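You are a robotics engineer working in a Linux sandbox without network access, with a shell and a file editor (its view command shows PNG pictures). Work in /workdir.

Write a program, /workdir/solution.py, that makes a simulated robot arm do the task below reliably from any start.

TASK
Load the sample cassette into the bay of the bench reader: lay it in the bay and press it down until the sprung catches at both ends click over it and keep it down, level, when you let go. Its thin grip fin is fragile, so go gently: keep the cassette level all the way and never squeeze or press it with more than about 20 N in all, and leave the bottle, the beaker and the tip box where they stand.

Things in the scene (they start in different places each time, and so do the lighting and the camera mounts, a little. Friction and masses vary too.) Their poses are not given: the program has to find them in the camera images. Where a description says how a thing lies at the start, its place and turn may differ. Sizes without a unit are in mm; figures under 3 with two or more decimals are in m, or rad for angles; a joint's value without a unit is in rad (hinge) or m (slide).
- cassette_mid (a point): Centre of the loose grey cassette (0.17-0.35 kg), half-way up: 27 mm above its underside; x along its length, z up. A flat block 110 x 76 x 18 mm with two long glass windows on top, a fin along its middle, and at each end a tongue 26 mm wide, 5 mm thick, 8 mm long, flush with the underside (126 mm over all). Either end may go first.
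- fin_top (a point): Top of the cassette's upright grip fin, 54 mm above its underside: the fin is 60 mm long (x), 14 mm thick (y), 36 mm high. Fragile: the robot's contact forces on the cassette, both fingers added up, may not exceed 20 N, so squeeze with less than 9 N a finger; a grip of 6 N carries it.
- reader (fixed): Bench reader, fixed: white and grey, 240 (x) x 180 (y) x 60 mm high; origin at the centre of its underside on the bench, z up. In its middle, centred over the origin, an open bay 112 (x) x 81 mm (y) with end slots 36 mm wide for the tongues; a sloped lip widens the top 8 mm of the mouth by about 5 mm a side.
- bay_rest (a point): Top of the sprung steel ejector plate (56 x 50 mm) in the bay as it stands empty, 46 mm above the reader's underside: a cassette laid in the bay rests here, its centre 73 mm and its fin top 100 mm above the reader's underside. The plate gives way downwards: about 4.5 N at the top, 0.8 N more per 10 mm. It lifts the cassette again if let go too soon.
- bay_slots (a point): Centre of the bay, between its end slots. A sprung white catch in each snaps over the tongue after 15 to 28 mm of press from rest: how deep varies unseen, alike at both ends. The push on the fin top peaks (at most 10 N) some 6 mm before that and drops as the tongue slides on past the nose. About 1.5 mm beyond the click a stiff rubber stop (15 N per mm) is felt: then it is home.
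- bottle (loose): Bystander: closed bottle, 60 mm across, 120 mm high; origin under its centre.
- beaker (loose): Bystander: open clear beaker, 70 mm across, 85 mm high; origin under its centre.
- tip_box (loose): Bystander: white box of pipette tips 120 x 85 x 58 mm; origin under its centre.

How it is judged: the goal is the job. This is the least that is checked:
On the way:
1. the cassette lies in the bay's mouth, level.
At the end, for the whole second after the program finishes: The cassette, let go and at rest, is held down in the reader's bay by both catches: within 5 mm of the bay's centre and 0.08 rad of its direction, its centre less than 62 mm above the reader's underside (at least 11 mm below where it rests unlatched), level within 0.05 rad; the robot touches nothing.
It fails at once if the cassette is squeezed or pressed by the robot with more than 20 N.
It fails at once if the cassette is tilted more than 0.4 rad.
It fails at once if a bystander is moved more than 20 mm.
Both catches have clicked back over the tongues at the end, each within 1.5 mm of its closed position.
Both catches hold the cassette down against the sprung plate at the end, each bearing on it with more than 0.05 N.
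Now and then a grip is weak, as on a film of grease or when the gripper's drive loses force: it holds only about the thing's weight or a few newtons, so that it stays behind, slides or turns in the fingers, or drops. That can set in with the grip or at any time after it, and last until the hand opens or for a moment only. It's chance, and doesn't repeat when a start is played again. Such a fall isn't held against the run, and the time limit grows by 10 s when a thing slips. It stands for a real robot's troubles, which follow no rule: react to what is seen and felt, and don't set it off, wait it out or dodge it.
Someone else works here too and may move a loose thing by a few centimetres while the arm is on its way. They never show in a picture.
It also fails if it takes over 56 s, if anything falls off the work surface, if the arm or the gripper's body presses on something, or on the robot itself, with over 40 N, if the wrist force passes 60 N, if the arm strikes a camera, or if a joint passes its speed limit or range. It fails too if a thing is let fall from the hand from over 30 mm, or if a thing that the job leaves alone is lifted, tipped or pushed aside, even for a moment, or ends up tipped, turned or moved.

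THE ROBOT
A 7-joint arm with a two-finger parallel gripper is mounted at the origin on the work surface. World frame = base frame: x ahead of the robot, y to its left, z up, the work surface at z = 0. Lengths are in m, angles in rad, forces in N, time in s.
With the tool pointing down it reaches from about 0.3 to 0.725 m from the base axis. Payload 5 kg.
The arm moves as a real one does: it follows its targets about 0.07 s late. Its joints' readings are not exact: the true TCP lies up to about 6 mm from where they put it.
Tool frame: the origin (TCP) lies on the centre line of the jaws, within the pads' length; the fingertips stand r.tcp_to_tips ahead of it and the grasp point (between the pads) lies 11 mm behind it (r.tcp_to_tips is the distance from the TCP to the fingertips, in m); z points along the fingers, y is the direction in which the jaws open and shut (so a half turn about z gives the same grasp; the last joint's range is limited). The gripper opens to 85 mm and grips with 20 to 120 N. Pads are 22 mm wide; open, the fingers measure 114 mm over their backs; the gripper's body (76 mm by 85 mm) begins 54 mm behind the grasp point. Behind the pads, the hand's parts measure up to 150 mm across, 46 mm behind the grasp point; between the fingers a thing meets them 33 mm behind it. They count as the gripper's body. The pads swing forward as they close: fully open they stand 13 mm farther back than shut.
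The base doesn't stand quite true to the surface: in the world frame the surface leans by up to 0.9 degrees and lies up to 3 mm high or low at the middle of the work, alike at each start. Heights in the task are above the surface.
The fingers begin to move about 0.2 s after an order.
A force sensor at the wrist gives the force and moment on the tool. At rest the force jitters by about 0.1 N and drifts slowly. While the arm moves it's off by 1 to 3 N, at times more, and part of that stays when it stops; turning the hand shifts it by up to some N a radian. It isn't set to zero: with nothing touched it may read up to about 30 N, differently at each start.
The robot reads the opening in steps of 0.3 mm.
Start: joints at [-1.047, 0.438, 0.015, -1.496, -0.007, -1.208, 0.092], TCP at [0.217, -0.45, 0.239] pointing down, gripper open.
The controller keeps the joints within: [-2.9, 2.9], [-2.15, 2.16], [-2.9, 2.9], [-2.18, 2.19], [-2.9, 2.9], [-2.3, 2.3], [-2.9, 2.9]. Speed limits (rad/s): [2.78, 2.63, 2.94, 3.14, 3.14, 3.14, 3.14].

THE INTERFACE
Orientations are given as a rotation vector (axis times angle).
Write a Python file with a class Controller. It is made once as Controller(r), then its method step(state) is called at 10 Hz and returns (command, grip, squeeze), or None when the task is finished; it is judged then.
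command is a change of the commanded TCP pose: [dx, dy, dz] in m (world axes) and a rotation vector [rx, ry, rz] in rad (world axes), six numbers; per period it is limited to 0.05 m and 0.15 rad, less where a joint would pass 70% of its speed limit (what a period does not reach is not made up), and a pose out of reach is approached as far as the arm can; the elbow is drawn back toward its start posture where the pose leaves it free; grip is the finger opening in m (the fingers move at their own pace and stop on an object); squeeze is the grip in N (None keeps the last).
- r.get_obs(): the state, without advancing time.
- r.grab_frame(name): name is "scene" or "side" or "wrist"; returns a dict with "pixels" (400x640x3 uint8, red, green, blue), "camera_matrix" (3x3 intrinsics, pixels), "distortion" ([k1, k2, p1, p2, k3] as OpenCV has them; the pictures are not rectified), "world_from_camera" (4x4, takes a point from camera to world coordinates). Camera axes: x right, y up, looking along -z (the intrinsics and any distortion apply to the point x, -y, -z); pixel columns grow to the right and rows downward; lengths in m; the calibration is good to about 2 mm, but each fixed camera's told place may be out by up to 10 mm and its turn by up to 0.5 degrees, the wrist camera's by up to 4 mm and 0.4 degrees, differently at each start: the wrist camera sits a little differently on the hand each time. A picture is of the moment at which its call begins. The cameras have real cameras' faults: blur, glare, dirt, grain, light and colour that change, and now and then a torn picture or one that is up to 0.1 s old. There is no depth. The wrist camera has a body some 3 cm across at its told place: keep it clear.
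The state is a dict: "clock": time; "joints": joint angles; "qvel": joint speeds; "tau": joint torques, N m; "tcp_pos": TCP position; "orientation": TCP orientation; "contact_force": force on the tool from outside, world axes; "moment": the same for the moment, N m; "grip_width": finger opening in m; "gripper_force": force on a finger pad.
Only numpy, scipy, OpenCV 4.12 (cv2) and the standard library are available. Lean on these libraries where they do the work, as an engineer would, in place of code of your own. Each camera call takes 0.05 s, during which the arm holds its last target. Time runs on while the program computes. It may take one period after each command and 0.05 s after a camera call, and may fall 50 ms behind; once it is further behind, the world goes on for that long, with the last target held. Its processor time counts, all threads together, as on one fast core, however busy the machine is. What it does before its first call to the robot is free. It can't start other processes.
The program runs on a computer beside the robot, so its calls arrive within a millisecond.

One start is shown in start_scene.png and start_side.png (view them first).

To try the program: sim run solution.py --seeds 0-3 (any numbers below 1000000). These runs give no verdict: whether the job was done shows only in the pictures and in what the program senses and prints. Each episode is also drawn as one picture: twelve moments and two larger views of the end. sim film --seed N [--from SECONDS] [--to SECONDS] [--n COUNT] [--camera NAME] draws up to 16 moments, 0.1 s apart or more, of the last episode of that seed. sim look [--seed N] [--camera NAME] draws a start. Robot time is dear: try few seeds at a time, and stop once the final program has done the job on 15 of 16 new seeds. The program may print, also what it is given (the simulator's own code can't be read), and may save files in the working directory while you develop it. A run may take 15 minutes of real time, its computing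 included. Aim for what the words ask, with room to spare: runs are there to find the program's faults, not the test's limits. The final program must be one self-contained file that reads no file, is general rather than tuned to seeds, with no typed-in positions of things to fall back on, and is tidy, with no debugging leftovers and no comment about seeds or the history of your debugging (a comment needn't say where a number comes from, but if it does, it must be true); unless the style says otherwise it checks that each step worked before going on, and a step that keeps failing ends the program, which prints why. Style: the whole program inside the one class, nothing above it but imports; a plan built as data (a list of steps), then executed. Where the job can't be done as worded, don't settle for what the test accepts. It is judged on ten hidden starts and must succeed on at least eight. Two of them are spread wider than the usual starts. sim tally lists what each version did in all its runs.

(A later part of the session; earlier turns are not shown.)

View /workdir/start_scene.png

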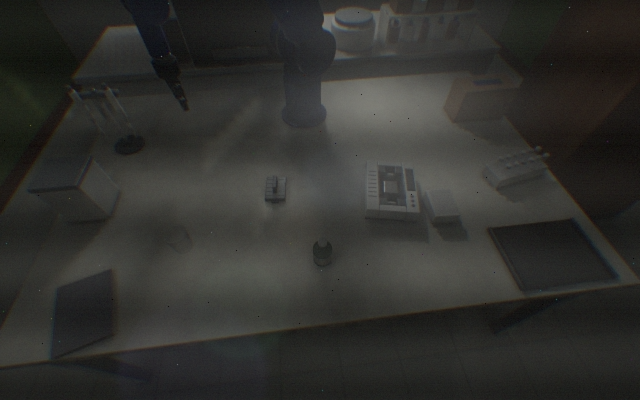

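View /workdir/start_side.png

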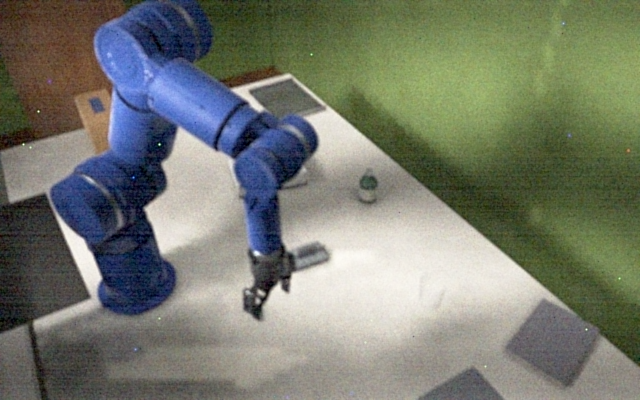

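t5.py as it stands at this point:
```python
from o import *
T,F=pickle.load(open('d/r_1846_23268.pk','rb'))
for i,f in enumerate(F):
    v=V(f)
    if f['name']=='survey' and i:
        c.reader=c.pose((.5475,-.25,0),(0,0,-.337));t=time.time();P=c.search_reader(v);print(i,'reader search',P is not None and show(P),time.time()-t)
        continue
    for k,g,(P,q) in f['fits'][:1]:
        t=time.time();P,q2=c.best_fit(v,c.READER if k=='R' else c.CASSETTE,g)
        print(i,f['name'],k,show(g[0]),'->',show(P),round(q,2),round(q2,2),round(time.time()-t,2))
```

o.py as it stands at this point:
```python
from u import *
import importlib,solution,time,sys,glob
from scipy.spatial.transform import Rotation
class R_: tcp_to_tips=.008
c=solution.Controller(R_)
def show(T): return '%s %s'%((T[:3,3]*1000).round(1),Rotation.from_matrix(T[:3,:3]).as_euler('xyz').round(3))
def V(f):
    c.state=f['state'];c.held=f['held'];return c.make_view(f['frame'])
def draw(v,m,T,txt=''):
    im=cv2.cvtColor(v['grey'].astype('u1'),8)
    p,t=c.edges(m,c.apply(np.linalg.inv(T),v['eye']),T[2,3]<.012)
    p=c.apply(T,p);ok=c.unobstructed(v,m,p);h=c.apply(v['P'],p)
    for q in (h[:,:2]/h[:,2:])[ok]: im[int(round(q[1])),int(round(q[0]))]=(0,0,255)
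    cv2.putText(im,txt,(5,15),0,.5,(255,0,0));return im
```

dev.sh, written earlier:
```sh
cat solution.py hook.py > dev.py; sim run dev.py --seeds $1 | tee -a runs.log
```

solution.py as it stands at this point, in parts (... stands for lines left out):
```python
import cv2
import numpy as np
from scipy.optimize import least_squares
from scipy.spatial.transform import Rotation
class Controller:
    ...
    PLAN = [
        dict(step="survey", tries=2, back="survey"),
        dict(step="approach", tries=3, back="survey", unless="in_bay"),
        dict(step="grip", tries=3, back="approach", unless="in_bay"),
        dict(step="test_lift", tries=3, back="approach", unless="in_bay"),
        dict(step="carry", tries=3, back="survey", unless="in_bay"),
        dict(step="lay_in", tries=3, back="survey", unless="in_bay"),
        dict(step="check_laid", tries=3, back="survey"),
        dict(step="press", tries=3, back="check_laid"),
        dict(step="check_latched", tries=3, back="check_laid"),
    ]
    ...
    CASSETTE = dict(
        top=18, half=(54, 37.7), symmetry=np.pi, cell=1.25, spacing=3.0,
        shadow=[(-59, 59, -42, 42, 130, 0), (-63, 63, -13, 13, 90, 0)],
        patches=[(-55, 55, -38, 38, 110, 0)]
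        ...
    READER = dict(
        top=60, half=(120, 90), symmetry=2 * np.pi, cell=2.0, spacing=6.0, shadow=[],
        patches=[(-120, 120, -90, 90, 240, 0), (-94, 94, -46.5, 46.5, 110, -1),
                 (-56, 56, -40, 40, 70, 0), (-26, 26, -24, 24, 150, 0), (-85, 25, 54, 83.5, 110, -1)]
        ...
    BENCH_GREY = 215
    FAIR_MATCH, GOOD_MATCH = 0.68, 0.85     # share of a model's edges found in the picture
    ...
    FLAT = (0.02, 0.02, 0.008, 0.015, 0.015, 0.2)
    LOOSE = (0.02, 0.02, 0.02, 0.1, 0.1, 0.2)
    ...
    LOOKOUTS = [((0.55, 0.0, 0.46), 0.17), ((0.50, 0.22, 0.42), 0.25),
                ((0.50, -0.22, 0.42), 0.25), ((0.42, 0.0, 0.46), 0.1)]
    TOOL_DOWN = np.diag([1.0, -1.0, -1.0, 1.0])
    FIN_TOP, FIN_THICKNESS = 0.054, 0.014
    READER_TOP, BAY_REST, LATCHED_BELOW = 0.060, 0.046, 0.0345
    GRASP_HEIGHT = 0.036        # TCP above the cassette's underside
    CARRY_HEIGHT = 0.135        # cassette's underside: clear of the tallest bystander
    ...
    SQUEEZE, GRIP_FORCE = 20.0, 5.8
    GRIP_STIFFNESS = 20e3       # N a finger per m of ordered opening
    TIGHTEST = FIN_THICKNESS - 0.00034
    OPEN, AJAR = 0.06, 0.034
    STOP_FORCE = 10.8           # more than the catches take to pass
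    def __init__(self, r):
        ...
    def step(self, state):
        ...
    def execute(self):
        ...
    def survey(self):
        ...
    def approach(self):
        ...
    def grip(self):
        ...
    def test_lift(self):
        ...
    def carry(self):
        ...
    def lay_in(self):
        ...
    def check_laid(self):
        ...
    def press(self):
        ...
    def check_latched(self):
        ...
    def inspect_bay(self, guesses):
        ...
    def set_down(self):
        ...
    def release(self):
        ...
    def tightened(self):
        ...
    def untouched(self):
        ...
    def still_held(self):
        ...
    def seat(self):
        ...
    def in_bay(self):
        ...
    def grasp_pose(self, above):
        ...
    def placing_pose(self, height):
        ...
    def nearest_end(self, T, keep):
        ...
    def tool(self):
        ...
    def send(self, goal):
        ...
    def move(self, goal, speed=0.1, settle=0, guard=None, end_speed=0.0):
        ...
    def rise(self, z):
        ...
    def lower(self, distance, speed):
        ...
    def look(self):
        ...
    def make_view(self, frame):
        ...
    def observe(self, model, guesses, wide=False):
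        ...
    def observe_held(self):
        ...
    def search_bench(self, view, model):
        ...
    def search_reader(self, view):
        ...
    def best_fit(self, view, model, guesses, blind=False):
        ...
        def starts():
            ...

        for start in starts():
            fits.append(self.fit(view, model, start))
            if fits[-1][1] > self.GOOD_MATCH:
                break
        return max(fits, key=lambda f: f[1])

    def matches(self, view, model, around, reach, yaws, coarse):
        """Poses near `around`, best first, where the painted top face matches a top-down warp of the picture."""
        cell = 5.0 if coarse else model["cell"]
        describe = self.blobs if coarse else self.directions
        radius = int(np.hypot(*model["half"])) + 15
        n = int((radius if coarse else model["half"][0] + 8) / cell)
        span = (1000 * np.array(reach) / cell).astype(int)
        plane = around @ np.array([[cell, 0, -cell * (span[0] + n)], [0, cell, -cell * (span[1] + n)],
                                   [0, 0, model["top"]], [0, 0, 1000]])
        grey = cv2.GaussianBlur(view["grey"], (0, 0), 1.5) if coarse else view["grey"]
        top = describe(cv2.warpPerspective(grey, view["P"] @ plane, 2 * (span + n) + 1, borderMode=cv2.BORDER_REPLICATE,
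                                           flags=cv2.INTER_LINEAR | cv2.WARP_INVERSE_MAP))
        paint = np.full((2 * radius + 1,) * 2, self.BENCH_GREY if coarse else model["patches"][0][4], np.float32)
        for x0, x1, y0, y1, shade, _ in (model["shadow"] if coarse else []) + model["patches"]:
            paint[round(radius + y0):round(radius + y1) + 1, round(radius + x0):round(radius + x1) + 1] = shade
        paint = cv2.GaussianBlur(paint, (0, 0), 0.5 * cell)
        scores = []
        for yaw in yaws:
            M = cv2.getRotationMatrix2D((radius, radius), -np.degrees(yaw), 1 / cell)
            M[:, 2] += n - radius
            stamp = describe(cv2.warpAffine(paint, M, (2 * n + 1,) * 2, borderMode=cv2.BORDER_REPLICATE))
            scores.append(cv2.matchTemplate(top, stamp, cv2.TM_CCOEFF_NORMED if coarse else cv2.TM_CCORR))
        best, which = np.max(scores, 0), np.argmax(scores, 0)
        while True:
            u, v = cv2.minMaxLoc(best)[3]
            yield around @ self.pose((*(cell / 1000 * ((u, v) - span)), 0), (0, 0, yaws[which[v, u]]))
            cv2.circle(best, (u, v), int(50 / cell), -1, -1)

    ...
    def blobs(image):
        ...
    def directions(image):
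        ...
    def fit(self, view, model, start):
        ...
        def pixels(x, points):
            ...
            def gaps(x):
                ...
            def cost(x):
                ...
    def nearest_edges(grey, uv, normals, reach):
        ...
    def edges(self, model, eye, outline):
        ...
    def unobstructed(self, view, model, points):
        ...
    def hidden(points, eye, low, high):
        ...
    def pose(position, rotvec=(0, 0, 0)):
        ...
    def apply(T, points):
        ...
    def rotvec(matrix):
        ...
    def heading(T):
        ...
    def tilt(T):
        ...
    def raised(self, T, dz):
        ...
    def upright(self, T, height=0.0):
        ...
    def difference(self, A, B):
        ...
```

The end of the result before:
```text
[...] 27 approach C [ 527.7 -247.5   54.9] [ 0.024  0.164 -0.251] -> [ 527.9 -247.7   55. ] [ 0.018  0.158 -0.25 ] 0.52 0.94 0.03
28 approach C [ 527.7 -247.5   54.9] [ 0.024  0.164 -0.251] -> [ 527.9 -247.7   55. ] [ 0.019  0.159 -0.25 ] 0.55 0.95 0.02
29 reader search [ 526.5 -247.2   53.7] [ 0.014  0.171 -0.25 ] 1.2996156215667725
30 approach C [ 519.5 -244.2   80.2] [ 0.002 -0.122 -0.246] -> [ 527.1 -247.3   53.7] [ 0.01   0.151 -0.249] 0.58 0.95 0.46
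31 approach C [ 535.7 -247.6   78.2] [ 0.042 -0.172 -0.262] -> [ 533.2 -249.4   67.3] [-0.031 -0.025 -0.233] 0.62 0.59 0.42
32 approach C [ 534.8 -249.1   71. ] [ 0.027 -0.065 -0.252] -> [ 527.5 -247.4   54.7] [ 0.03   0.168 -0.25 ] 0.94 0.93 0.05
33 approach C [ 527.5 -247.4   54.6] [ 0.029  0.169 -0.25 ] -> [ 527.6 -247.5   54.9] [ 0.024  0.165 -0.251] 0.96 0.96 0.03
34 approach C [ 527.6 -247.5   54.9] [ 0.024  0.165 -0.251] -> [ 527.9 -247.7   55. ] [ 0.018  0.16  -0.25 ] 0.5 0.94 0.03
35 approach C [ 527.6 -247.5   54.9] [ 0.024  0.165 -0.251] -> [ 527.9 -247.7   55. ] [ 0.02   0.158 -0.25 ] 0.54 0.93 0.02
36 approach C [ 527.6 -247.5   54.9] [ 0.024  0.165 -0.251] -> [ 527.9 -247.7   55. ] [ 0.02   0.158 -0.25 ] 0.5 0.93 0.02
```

```bash
cd /workdir; python3 - <<'E'
s=open('solution.py').read()
a=s.index("        fits = []\n"); b=s.index("    def matches(")
s=s[:a]+'''        best, quality = None, -1.0
        face = self.pose((0, 0, model["top"] / 1000))

        def starts():
            for guess in guesses:
                if not blind:
                    yield guess
                yield next(self.matches(view, model, guess, (0.026, 0.026), np.linspace(-0.18, 0.18, 7), coarse=False))
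            if model is self.CASSETTE:
                for pitch in (0.17, -0.17, 0.3, -0.3):
                    yield best @ face @ self.pose((0, 0, 0), (0, pitch, 0)) @ np.linalg.inv(face)

        for start in starts():
            best, quality = max((best, quality), self.fit(view, model, start), key=lambda f: f[1])
            if quality > self.GOOD_MATCH:
                break
        # Dividers and vents repeat every 20 mm, so the fit may be one off.
        rivals = [self.fit(view, model, best @ self.pose((shift, 0, 0))) for shift in (-0.02, 0.02)]
        return max((best, quality), *rivals, key=lambda f: f[1])

'''+s[b:]
open('solution.py','w').write(s)
E
python3 t5.py | awk '{print $1,$2,$(NF-2),$(NF-1),$NF}' | column -c 160; sh dev.sh 0-2
```

```text
seed 0: ran (32.0 s, 0.15 s of it while the program computed)
  peaks (forces smoothed over 0.04 s; joint_speed as a share of its limit): {'wrist_N': 12.08, 'joint_speed': 0.22}
  printed:
    survey        0.0-2.3 peak 0.0 q R0.97 C0.92 C [527.5 121.3   2.5] [ 0.004 -0.001  0.412] R [ 547.5 -252.1   -2.9] [ 0.004 -0.006 -0.336]
    approach      2.3-6.5 peak 0.0 q C0.96 C0.96 C0.90 
    grip          6.5-8.2 peak 12.6 q  
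    test_lift     8.2-8.9 peak 12.6 q C0.95 open 13.76 gf 6.3 jaw 0.1
    carry         8.9-12.2 peak 12.6 q  open 13.76 gf 6.3 jaw 0.1
    lay_in        12.2-15.9 peak 13.9 q R0.98 C0.90 
    check_laid    15.9-16.9 peak 0.0 q R0.98 C0.95 seat [-0.2  0.  45.7] [-0.003  0.001  0.   ]
    press         16.9-29.7 peak 11.6 q  
    check_latched 29.7-30.6 peak 3.8 q R1.00 C0.97 seat [-1.7 -0.6 18.1] [-0.009  0.007  0.001]
    30.6 s: the cassette is latched in the reader.
    d/r_1846_23422.pk
seed 1: ran (29.06 s, 0.11 s of it while the program computed)
  peaks (forces smoothed over 0.04 s; joint_speed as a share of its limit): {'wrist_N': 11.63, 'joint_speed': 0.22}
  printed:
    survey        0.0-2.3 peak 0.0 q R1.00 C0.90 C [ 643.  -152.1    2.9] [-0.001 -0.001  2.745] R [529.5 242.3   2.5] [ 0.01  -0.002  0.311]
    approach      2.3-6.6 peak 0.0 q C0.96 C0.96 C0.90 
    grip          6.6-8.3 peak 12.7 q  
    test_lift     8.3-9.0 peak 12.7 q C0.95 open 13.77 gf 6.4 jaw -4.1
    carry         9.0-12.5 peak 12.8 q  open 13.77 gf 6.3 jaw -4.1
    lay_in        12.5-16.2 peak 14.7 q R0.90 C0.95 
    check_laid    16.2-17.2 peak 0.0 q R0.95 C0.95 seat [-0.4 -0.1 45.7] [ 0.001  0.017 -0.003]
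    press         17.2-26.8 peak 11.6 q  
    check_latched 26.8-27.7 peak 2.5 q R0.92 C0.95 seat [-2.3 -0.4 25.1] [-0.003  0.017  0.001]
    27.7 s: the cassette is latched in the reader.
    d/r_6629_23420.pk
seed 2: ran (30.94 s, 0.09 s of it while the program computed)
  peaks (forces smoothed over 0.04 s; joint_speed as a share of its limit): {'wrist_N': 12.47, 'joint_speed': 0.25}; upsets: ['cassette was moved 19 mm at 3.8 s']
  printed:
    survey        0.0-2.3 peak 0.0 q R0.97 C0.88 C [436.9 122.    1.9] [-0.002  0.001  2.656] R [ 550.2 -123.     0.5] [-0.008 -0.003 -0.291]
    approach      2.3-6.6 peak 0.0 q C0.96 C0.96 C0.92 
    grip          6.6-8.4 peak 12.7 q  
    test_lift     8.4-9.1 peak 12.7 q C0.95 open 13.76 gf 6.3 jaw -0.5
    carry         9.1-12.0 peak 12.8 q  open 13.76 gf 6.3 jaw -0.5
    lay_in        12.0-15.8 peak 14.3 q R0.99 C0.95 
    check_laid    15.8-16.8 peak 0.0 q R0.96 C0.95 seat [-0.3 -1.4 45. ] [-0.006  0.    -0.   ]
    press         16.8-28.5 peak 11.5 q  
    check_latched 28.5-29.6 peak 2.5 q R0.96 C0.94 seat [-1.7 -2.  19.5] [-0.013  0.004  0.001]
    29.6 s: the cassette is latched in the reader.
    d/r_9353_23423.pk
seed 0 drawn, picture: /workdir/pics/film_8_0.png
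seed 1 drawn, picture: /workdir/pics/film_8_1.png
seed 2 drawn, picture: /workdir/pics/film_8_2.png
3 run
bash: column: command not found
```

```bash
cd /workdir; cat > tr.py <<'E'
from o import *
T,F=pickle.load(open(sys.argv[1],'rb'));a,b=map(float,sys.argv[2:4])
f0=None
for i,(n,st,tg,op) in enumerate(T):
    if a<=st['clock']<=b:
        tg=T[i-1][2]
        if f0 is None:f0=st['contact_force']
        print('%-10s %.2f op %.2f w %.2f gf %.2f z %.1f'%(n,st['clock'],op*1e3,st['grip_width']*1e3,st['gripper_force'],st['tcp_pos'][2]*1e3),((st['tcp_pos']-tg[:3,3])*1e3).round(1),(st['contact_force']-f0).round(1))
E
python3 tr.py d/r_6629_23420.pk 5.5 9.3;python3 tr.py d/r_6629_23420.pk 12.2 16.3; python3 tr.py d/r_6629_23420.pk 23 28
```

View /workdir/pics/film_8_1.png

```text
approach   5.51 op 60.00 w 60.07 gf 0.00 z 77.5 [-0.3 -0.3  0.7] [0. 0. 0.]
approach   5.61 op 60.00 w 60.07 gf 0.00 z 76.7 [-0.2 -0.3 -0.1] [-0.1  0.1  0.2]
approach   5.71 op 60.00 w 60.07 gf 0.00 z 76.7 [-0.3 -0.2 -0. ] [-0.2  0.  -0.1]
approach   5.86 op 60.00 w 60.07 gf 0.00 z 76.7 [ 0.1 -0.3  2.9] [ 0.1 -0.1  0.6]
approach   5.96 op 60.00 w 60.07 gf 0.00 z 74.2 [ 2.  -0.7  7.9] [-0.5 -0.1  0.3]
approach   6.06 op 60.00 w 60.07 gf 0.00 z 65.6 [ 1.6 -0.7  8.9] [ 0.4 -0.8  1.7]
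approach   6.16 op 60.00 w 60.07 gf 0.00 z 53.6 [ 0.  -0.3  6.6] [ 0.9  0.6 -0.5]
approach   6.26 op 60.00 w 60.07 gf 0.00 z 43.0 [-0.9  0.2  3.4] [0.1 0.8 0.6]
approach   6.36 op 60.00 w 60.07 gf 0.00 z 36.6 [-1.2  0.4 -0.1] [-0.3  0.5 -0.7]
approach   6.46 op 60.00 w 60.07 gf 0.00 z 35.2 [-0.9  0.2 -1.4] [-0.2  0.1  0.3]
grip       6.56 op 40.00 w 60.07 gf 0.00 z 35.3 [-1.  -0.1 -1.4] [ 0.1 -0.1  0.2]
grip       6.71 op 26.00 w 60.07 gf 0.00 z 35.4 [-1.2 -0.5 -1.3] [-0.2  0.   0.4]
grip       6.81 op 22.00 w 60.07 gf 0.00 z 35.4 [-1.2 -0.3 -1.2] [-0.   0.4 -0.4]
grip       6.91 op 19.00 w 46.81 gf 0.00 z 35.4 [-1.4 -0.  -1.3] [-0.1  0.1  0.1]
grip       7.01 op 17.00 w 31.87 gf 0.00 z 35.4 [-1.5  0.  -1.2] [ 0.  -0.1  0. ]
grip       7.11 op 15.50 w 22.00 gf 0.00 z 35.4 [-1.6  0.1 -1.2] [0.1 0.5 0.3]
grip       7.21 op 14.60 w 18.89 gf 0.00 z 35.4 [-1.7 -0.1 -1.2] [-0.1 -0.1  0.1]
grip       7.31 op 14.20 w 16.92 gf 0.25 z 35.7 [-1.2 -0.  -0.9] [-0.7 -0.3 -0. ]
grip       7.41 op 14.05 w 15.51 gf 0.26 z 36.3 [-0.5 -0.2 -0.3] [-0.6 -0.7  0. ]
grip       7.51 op 14.05 w 14.66 gf 0.27 z 36.5 [-0.2 -0.2 -0.5] [-0.7 -0.5 -0.1]
grip       7.61 op 14.05 w 14.10 gf 0.27 z 36.7 [ 0.  -0.2 -0.7] [-0.7 -0.2 -0.4]
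grip       7.71 op 13.85 w 14.10 gf 0.27 z 36.9 [ 0.3 -0.2 -0.9] [-0.4 -0.2 -0.2]
grip       7.81 op 13.85 w 14.10 gf 0.31 z 37.0 [ 0.5 -0.2 -1.2] [-0.5 -0.1 -0.3]
grip       7.91 op 13.85 w 14.10 gf 0.37 z 37.7 [ 0.8 -0.3 -1. ] [-0.5 -0.5 -0.4]
grip       8.01 op 13.74 w 13.82 gf 3.57 z 38.8 [ 1.4 -0.2 -0.3] [-0.4  0.3 -2.5]
grip       8.11 op 13.74 w 13.82 gf 3.57 z 39.6 [ 1.2 -0.2  0.2] [-0.2  0.2 -2.8]
grip       8.21 op 13.74 w 13.82 gf 3.58 z 40.1 [ 0.8 -0.3  0.3] [-0.1  0.3 -3.2]
test_lift  8.31 op 13.74 w 13.82 gf 6.36 z 40.4 [ 0.5 -0.3  0.2] [-0.3  0.4 -2.6]
test_lift  8.41 op 13.74 w 13.82 gf 6.36 z 40.9 [ 0.2 -0.3 -0.3] [ 0.2  0.  -2.8]
test_lift  8.51 op 13.74 w 13.82 gf 6.35 z 42.2 [-0.  -0.3 -1.6] [ 0.  -0.1 -3.1]
test_lift  8.61 op 13.74 w 13.82 gf 6.36 z 45.1 [-0.1 -0.3 -2.1] [-0.1  0.7 -3.6]
test_lift  8.71 op 13.74 w 13.82 gf 6.36 z 49.1 [ 0.2 -0.5 -1.5] [-0.  -0.3 -3.2]
test_lift  8.81 op 13.74 w 13.82 gf 6.36 z 52.7 [ 0.4 -0.7 -0.4] [ 0.5 -0.  -2.8]
test_lift  8.91 op 13.74 w 13.82 gf 6.36 z 55.0 [ 0.5 -0.7  0.8] [-0.5 -0.1 -3.2]
carry      9.01 op 13.77 w 13.82 gf 6.36 z 55.5 [ 0.4 -0.7  1.2] [-0.4  0.  -3.2]
carry      9.16 op 13.77 w 13.82 gf 6.35 z 55.6 [-0.5 -0.5 -2.7] [-0.3  0.2 -3.2]
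carry      9.26 op 13.77 w 13.82 gf 6.34 z 60.1 [-1.9 -0.5 -9.2] [ 0.2  0.5 -3.7]
carry      12.26 op 13.77 w 13.82 gf 6.37 z 149.0 [ 1.6 -1.5  8.3] [0. 0. 0.]
carry      12.36 op 13.77 w 13.82 gf 6.35 z 137.1 [-0.1 -1.4  4.8] [ 0.2 -1.5 -0.7]
lay_in     12.46 op 13.77 w 13.82 gf 6.34 z 129.7 [-0.8 -0.6  0.8] [-0.3 -1.1 -0.3]
lay_in     12.56 op 13.77 w 13.82 gf 6.35 z 127.9 [-0.7 -0.4 -1.1] [ 0.3 -1.2 -0.2]
lay_in     12.76 op 13.77 w 13.82 gf 6.37 z 127.9 [-1.2 -1.  -0.2] [-0.2 -1.1  0.5]
lay_in     12.86 op 13.77 w 13.82 gf 6.37 z 128.0 [-0.8 -0.5  2.1] [-0.1 -1.1  0.4]
lay_in     12.96 op 13.77 w 13.82 gf 6.38 z 126.5 [-0.4 -0.9  3.9] [ 0.3 -1.   1.1]
lay_in     13.06 op 13.77 w 13.82 gf 6.38 z 122.4 [-0.4 -1.   3.8] [-0.4 -1.2  0.3]
lay_in     13.16 op 13.77 w 13.82 gf 6.37 z 117.6 [-0.6 -0.7  2.9] [-0.5 -1.   0.4]
lay_in     13.26 op 13.77 w 13.82 gf 6.37 z 113.2 [-0.5 -0.5  2.2] [ 0.5 -0.6 -0.3]
lay_in     13.36 op 13.77 w 13.82 gf 6.37 z 109.9 [-0.3 -0.5  1.8] [ 0.3 -1.2  0.1]
lay_in     13.46 op 13.77 w 13.82 gf 6.37 z 107.5 [-0.2 -0.5  1.1] [ 0.1 -1.7  0.1]
lay_in     13.56 op 13.77 w 13.82 gf 6.37 z 106.0 [-0.3 -0.5  0.7] [ 0.  -1.3  0.3]
lay_in     13.66 op 13.77 w 13.82 gf 6.37 z 105.3 [-0.3 -0.5  0.9] [ 0.3 -1.3  0.2]
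lay_in     13.76 op 13.77 w 13.82 gf 6.37 z 104.5 [-0.3 -0.5  1.1] [ 0.1 -1.3  0.3]
lay_in     13.86 op 13.77 w 13.82 gf 6.37 z 103.3 [-0.4 -0.6  1. ] [ 0.3 -1.  -0.6]
lay_in     13.96 op 13.77 w 13.82 gf 6.37 z 102.1 [-0.6 -0.7  0.8] [-0.2 -0.9  0.1]
lay_in     14.06 op 13.77 w 13.82 gf 6.37 z 101.2 [-0.3 -0.5  0.9] [ 0.2 -1.4 -0.1]
lay_in     14.16 op 13.77 w 13.82 gf 6.37 z 100.5 [ 0.2 -0.3  1.1] [ 0.3 -1.   0.6]
lay_in     14.26 op 13.77 w 13.82 gf 6.37 z 99.5 [ 0.1 -0.3  1.2] [-0.1 -1.7  0.5]
lay_in     14.36 op 13.77 w 13.82 gf 6.37 z 98.5 [ 0.1 -0.3  1.1] [-0.3 -1.3  0.4]
lay_in     14.46 op 13.77 w 13.82 gf 6.37 z 97.5 [ 0.1 -0.3  1.1] [-0.2 -0.7 -0.3]
lay_in     14.56 op 13.77 w 13.82 gf 6.37 z 96.5 [ 0.1 -0.3  1.1] [-0.1 -0.9 -0.2]
lay_in     14.66 op 13.77 w 13.82 gf 6.37 z 95.5 [ 0.1 -0.3  1.1] [ 0.2 -1.2  0. ]
lay_in     14.76 op 13.77 w 13.82 gf 6.37 z 94.5 [ 0.1 -0.3  1.1] [ 0.3 -0.9 -0. ]
lay_in     14.86 op 13.77 w 13.82 gf 6.37 z 93.5 [ 0.1 -0.3  1.1] [ 0.2 -1.3  0.5]
lay_in     14.96 op 13.77 w 13.82 gf 6.37 z 92.5 [ 0.2 -0.3  1.2] [-0.1 -1.5 -0.2]
lay_in     15.06 op 13.77 w 13.82 gf 6.37 z 91.5 [ 0.2 -0.3  1.2] [ 0.2 -1.1  0.1]
lay_in     15.16 op 13.77 w 13.82 gf 6.52 z 90.6 [ 0.2 -0.3  1.2] [-0.9 -1.7  1.3]
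lay_in     15.26 op 13.77 w 13.82 gf 6.41 z 89.6 [ 0.2 -0.3  1.3] [-1.  -1.5  0.1]
lay_in     15.36 op 13.77 w 13.82 gf 6.43 z 88.6 [ 0.3 -0.2  1.3] [-1.3 -2.   0.4]
lay_in     15.46 op 13.77 w 13.82 gf 6.46 z 87.7 [ 0.3 -0.2  1.3] [-2.  -2.1  0.7]
lay_in     15.56 op 13.77 w 13.82 gf 6.51 z 86.7 [ 0.3 -0.2  1.4] [-2.7 -2.4  1. ]
lay_in     15.66 op 13.77 w 13.82 gf 6.56 z 85.8 [ 0.4 -0.2  1.4] [-3.3 -2.1  0.8]
lay_in     15.76 op 34.00 w 13.82 gf 7.33 z 84.9 [ 0.4 -0.1  1.5] [-5.2 -2.   5.2]
lay_in     15.86 op 34.00 w 13.82 gf 7.31 z 84.2 [ 0.4 -0.1  0.8] [-5.1 -2.2  5.5]
lay_in     15.96 op 34.00 w 13.82 gf 7.26 z 84.1 [ 0.4 -0.1  0.7] [-4.2 -2.   5.3]
lay_in     16.06 op 34.00 w 27.07 gf 0.00 z 84.1 [ 0.8 -0.   0.7] [-0.1 -1.6  2.8]
check_laid 16.16 op 34.00 w 34.12 gf 0.00 z 84.0 [ 0.6 -0.2  0.6] [-0.2 -1.2  3. ]
check_laid 16.26 op 34.00 w 34.12 gf 0.00 z 83.9 [ 0.4 -0.2 -2.8] [-0.1 -1.4  3.1]
press      23.06 op 0.00 w 0.00 gf 1.63 z 93.2 [ 0.  -0.3  0.6] [0. 0. 0.]
press      23.16 op 0.00 w 0.00 gf 1.64 z 93.0 [ 0.  -0.3  0.6] [-0.   0.1  0.2]
press      23.26 op 0.00 w 0.00 gf 1.65 z 92.8 [ 0.  -0.3  0.6] [-0.1  0.1 -0. ]
press      23.36 op 0.00 w 0.00 gf 1.66 z 92.7 [ 0.1 -0.3  0.6] [-0.7  0.1  0.2]
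press      23.46 op 0.00 w 0.00 gf 1.67 z 92.5 [ 0.1 -0.3  0.7] [-0.9 -0.2  0.1]
press      23.56 op 0.00 w 0.00 gf 1.68 z 92.3 [ 0.1 -0.2  0.7] [-1.3 -0.5  0.1]
press      23.66 op 0.00 w 0.00 gf 1.68 z 92.1 [ 0.2 -0.2  0.7] [-1.6 -1.3  0.1]
press      23.76 op 0.00 w 0.00 gf 1.66 z 91.9 [ 0.2 -0.2  0.7] [-1.4 -1.2  0.3]
press      23.86 op 0.00 w 0.00 gf 1.71 z 91.7 [0.2 0.1 0.7] [-1.2 -0.9  0.4]
press      23.96 op 0.00 w -0.00 gf 1.47 z 91.4 [ 0.1 -0.3  0.5] [-0.7  2.5 -0.6]
press      24.06 op 0.00 w -0.00 gf 1.61 z 91.2 [ 0.1 -0.6  0.6] [-1.1  2.3 -0.2]
press      24.16 op 0.00 w -0.00 gf 1.70 z 91.0 [ 0.1 -0.6  0.6] [-0.8  1.7  0.2]
press      24.26 op 0.00 w -0.00 gf 1.70 z 90.9 [ 0.  -0.6  0.7] [-0.1  1.6  0.2]
press      24.36 op 0.00 w -0.00 gf 1.75 z 90.7 [ 0.2 -0.5  0.7] [-2.  -0.1  0.1]
press      24.46 op 0.00 w 0.00 gf 1.69 z 90.5 [ 0.1 -0.5  0.7] [-0.8 -1.   0.2]
press      24.56 op 0.00 w 0.00 gf 1.56 z 90.3 [-0.1 -0.2  0.7] [-1.1 -1.7 -0.4]
press      24.66 op 0.00 w 0.00 gf 1.78 z 90.1 [0.1 0.1 0.7] [-1.  -0.7 -0.1]
press      24.76 op 0.00 w 0.00 gf 1.75 z 89.7 [0.  0.  0.5] [ 0.4 -0.1 -0. ]
press      24.86 op 0.00 w 0.00 gf 1.78 z 89.6 [0.  0.  0.6] [ 0.4 -0.3  0.5]
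press      24.96 op 0.00 w 0.00 gf 1.79 z 89.4 [0.  0.  0.6] [ 0.6 -0.2  0.4]
press      25.06 op 0.00 w -0.00 gf 1.50 z 89.3 [ 0.2 -0.3  0.7] [-1.5  2.4 -0.5]
press      25.16 op 0.00 w -0.00 gf 1.78 z 89.1 [ 0.2 -0.5  0.7] [-1.2  1.9  0.2]
press      25.26 op 0.00 w -0.00 gf 1.82 z 88.9 [ 0.2 -0.5  0.7] [-1.5  1.4  0.5]
press      25.36 op 0.00 w -0.00 gf 1.83 z 88.8 [ 0.3 -0.5  0.8] [-2.   1.4  0.3]
press      25.46 op 0.00 w -0.00 gf 1.84 z 88.6 [ 0.3 -0.4  0.8] [-2.3  1.   0.5]
press      25.56 op 0.00 w -0.00 gf 1.45 z 88.1 [ 0.1 -0.5  0.5] [ 0.3  0.7 -0.7]
press      25.66 op 0.00 w -0.00 gf 1.47 z 87.9 [ 0.1 -0.5  0.5] [ 0.1  0.7 -0.4]
press      25.76 op 0.00 w -0.00 gf 1.48 z 87.8 [ 0.1 -0.5  0.6] [ 0.   0.5 -0.3]
press      25.86 op 0.00 w 0.00 gf 1.49 z 87.6 [ 0.1 -0.5  0.6] [-0.1  0.5 -0.4]
press      25.96 op 0.00 w 0.00 gf 1.49 z 87.5 [ 0.2 -0.5  0.6] [-0.4  0.3 -0.3]
press      26.06 op 0.00 w 0.00 gf 1.51 z 87.3 [ 0.2 -0.4  0.7] [ 0.4 -0.5 -0.2]
press      26.16 op 0.00 w 0.00 gf 1.51 z 87.1 [ 0.1 -0.2  0.7] [-0.3 -1.2 -0.4]
press      26.26 op 0.00 w 0.00 gf 2.58 z 86.9 [ 0.1 -0.2  0.7] [-0.8 -1.4  1.7]
press      26.36 op 0.00 w 0.00 gf 3.29 z 86.8 [ 0.1 -0.2  0.8] [-1.4 -1.8  3. ]
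press      26.46 op 0.00 w 0.00 gf 3.78 z 86.7 [ 0.2 -0.3  0.9] [-3.3  0.5  4.1]
press      26.56 op 0.00 w 0.00 gf 5.03 z 86.6 [ 0.2 -0.3  1. ] [-2.2  0.   6.2]
press      26.66 op 0.00 w 0.00 gf 5.77 z 86.5 [ 0.2 -0.3  1.1] [-1.8  0.1  8.2]
check_latched 26.76 op 0.00 w 0.00 gf 5.79 z 86.4 [ 0.2 -0.3 -7. ] [-2.2  0.5  8.2]
check_latched 26.86 op 0.00 w -0.00 gf 1.24 z 87.4 [-1.6 -1.4 -9.7] [ 0.5  1.7 -0.7]
check_latched 26.96 op 0.00 w 0.00 gf 0.00 z 91.9 [ -4.5  -2.9 -14.3] [-1.9  0.6 -3.3]
check_latched 27.06 op 0.00 w 0.00 gf 0.00 z 104.3 [ -2.8  -2.7 -12.7] [-1.6  2.  -3.4]
check_latched 27.16 op 0.00 w 0.00 gf 0.00 z 119.5 [ 0.1 -1.9 -6.5] [ 0.   0.7 -2.5]
check_latched 27.26 op 60.00 w 0.00 gf 0.00 z 130.1 [ 1.4 -0.9  0.3] [-1. -0. -2.]
check_latched 27.36 op 60.00 w 0.00 gf 0.00 z 132.6 [ 1.2 -1.   2.9] [-1.1  0.1 -3.5]
check_latched 27.46 op 60.00 w 0.00 gf 0.00 z 132.4 [ 1.  -1.7  2.7] [-1.4  0.5 -3.7]
check_latched 27.56 op 60.00 w 13.25 gf 0.00 z 132.5 [ 0.7 -1.2  2.7] [-0.7  0.2 -3.5]
check_latched 27.66 op 60.00 w 28.20 gf 0.00 z 132.8 [ 1.3 -0.9  3.1] [-1.   0.  -3.6]
```

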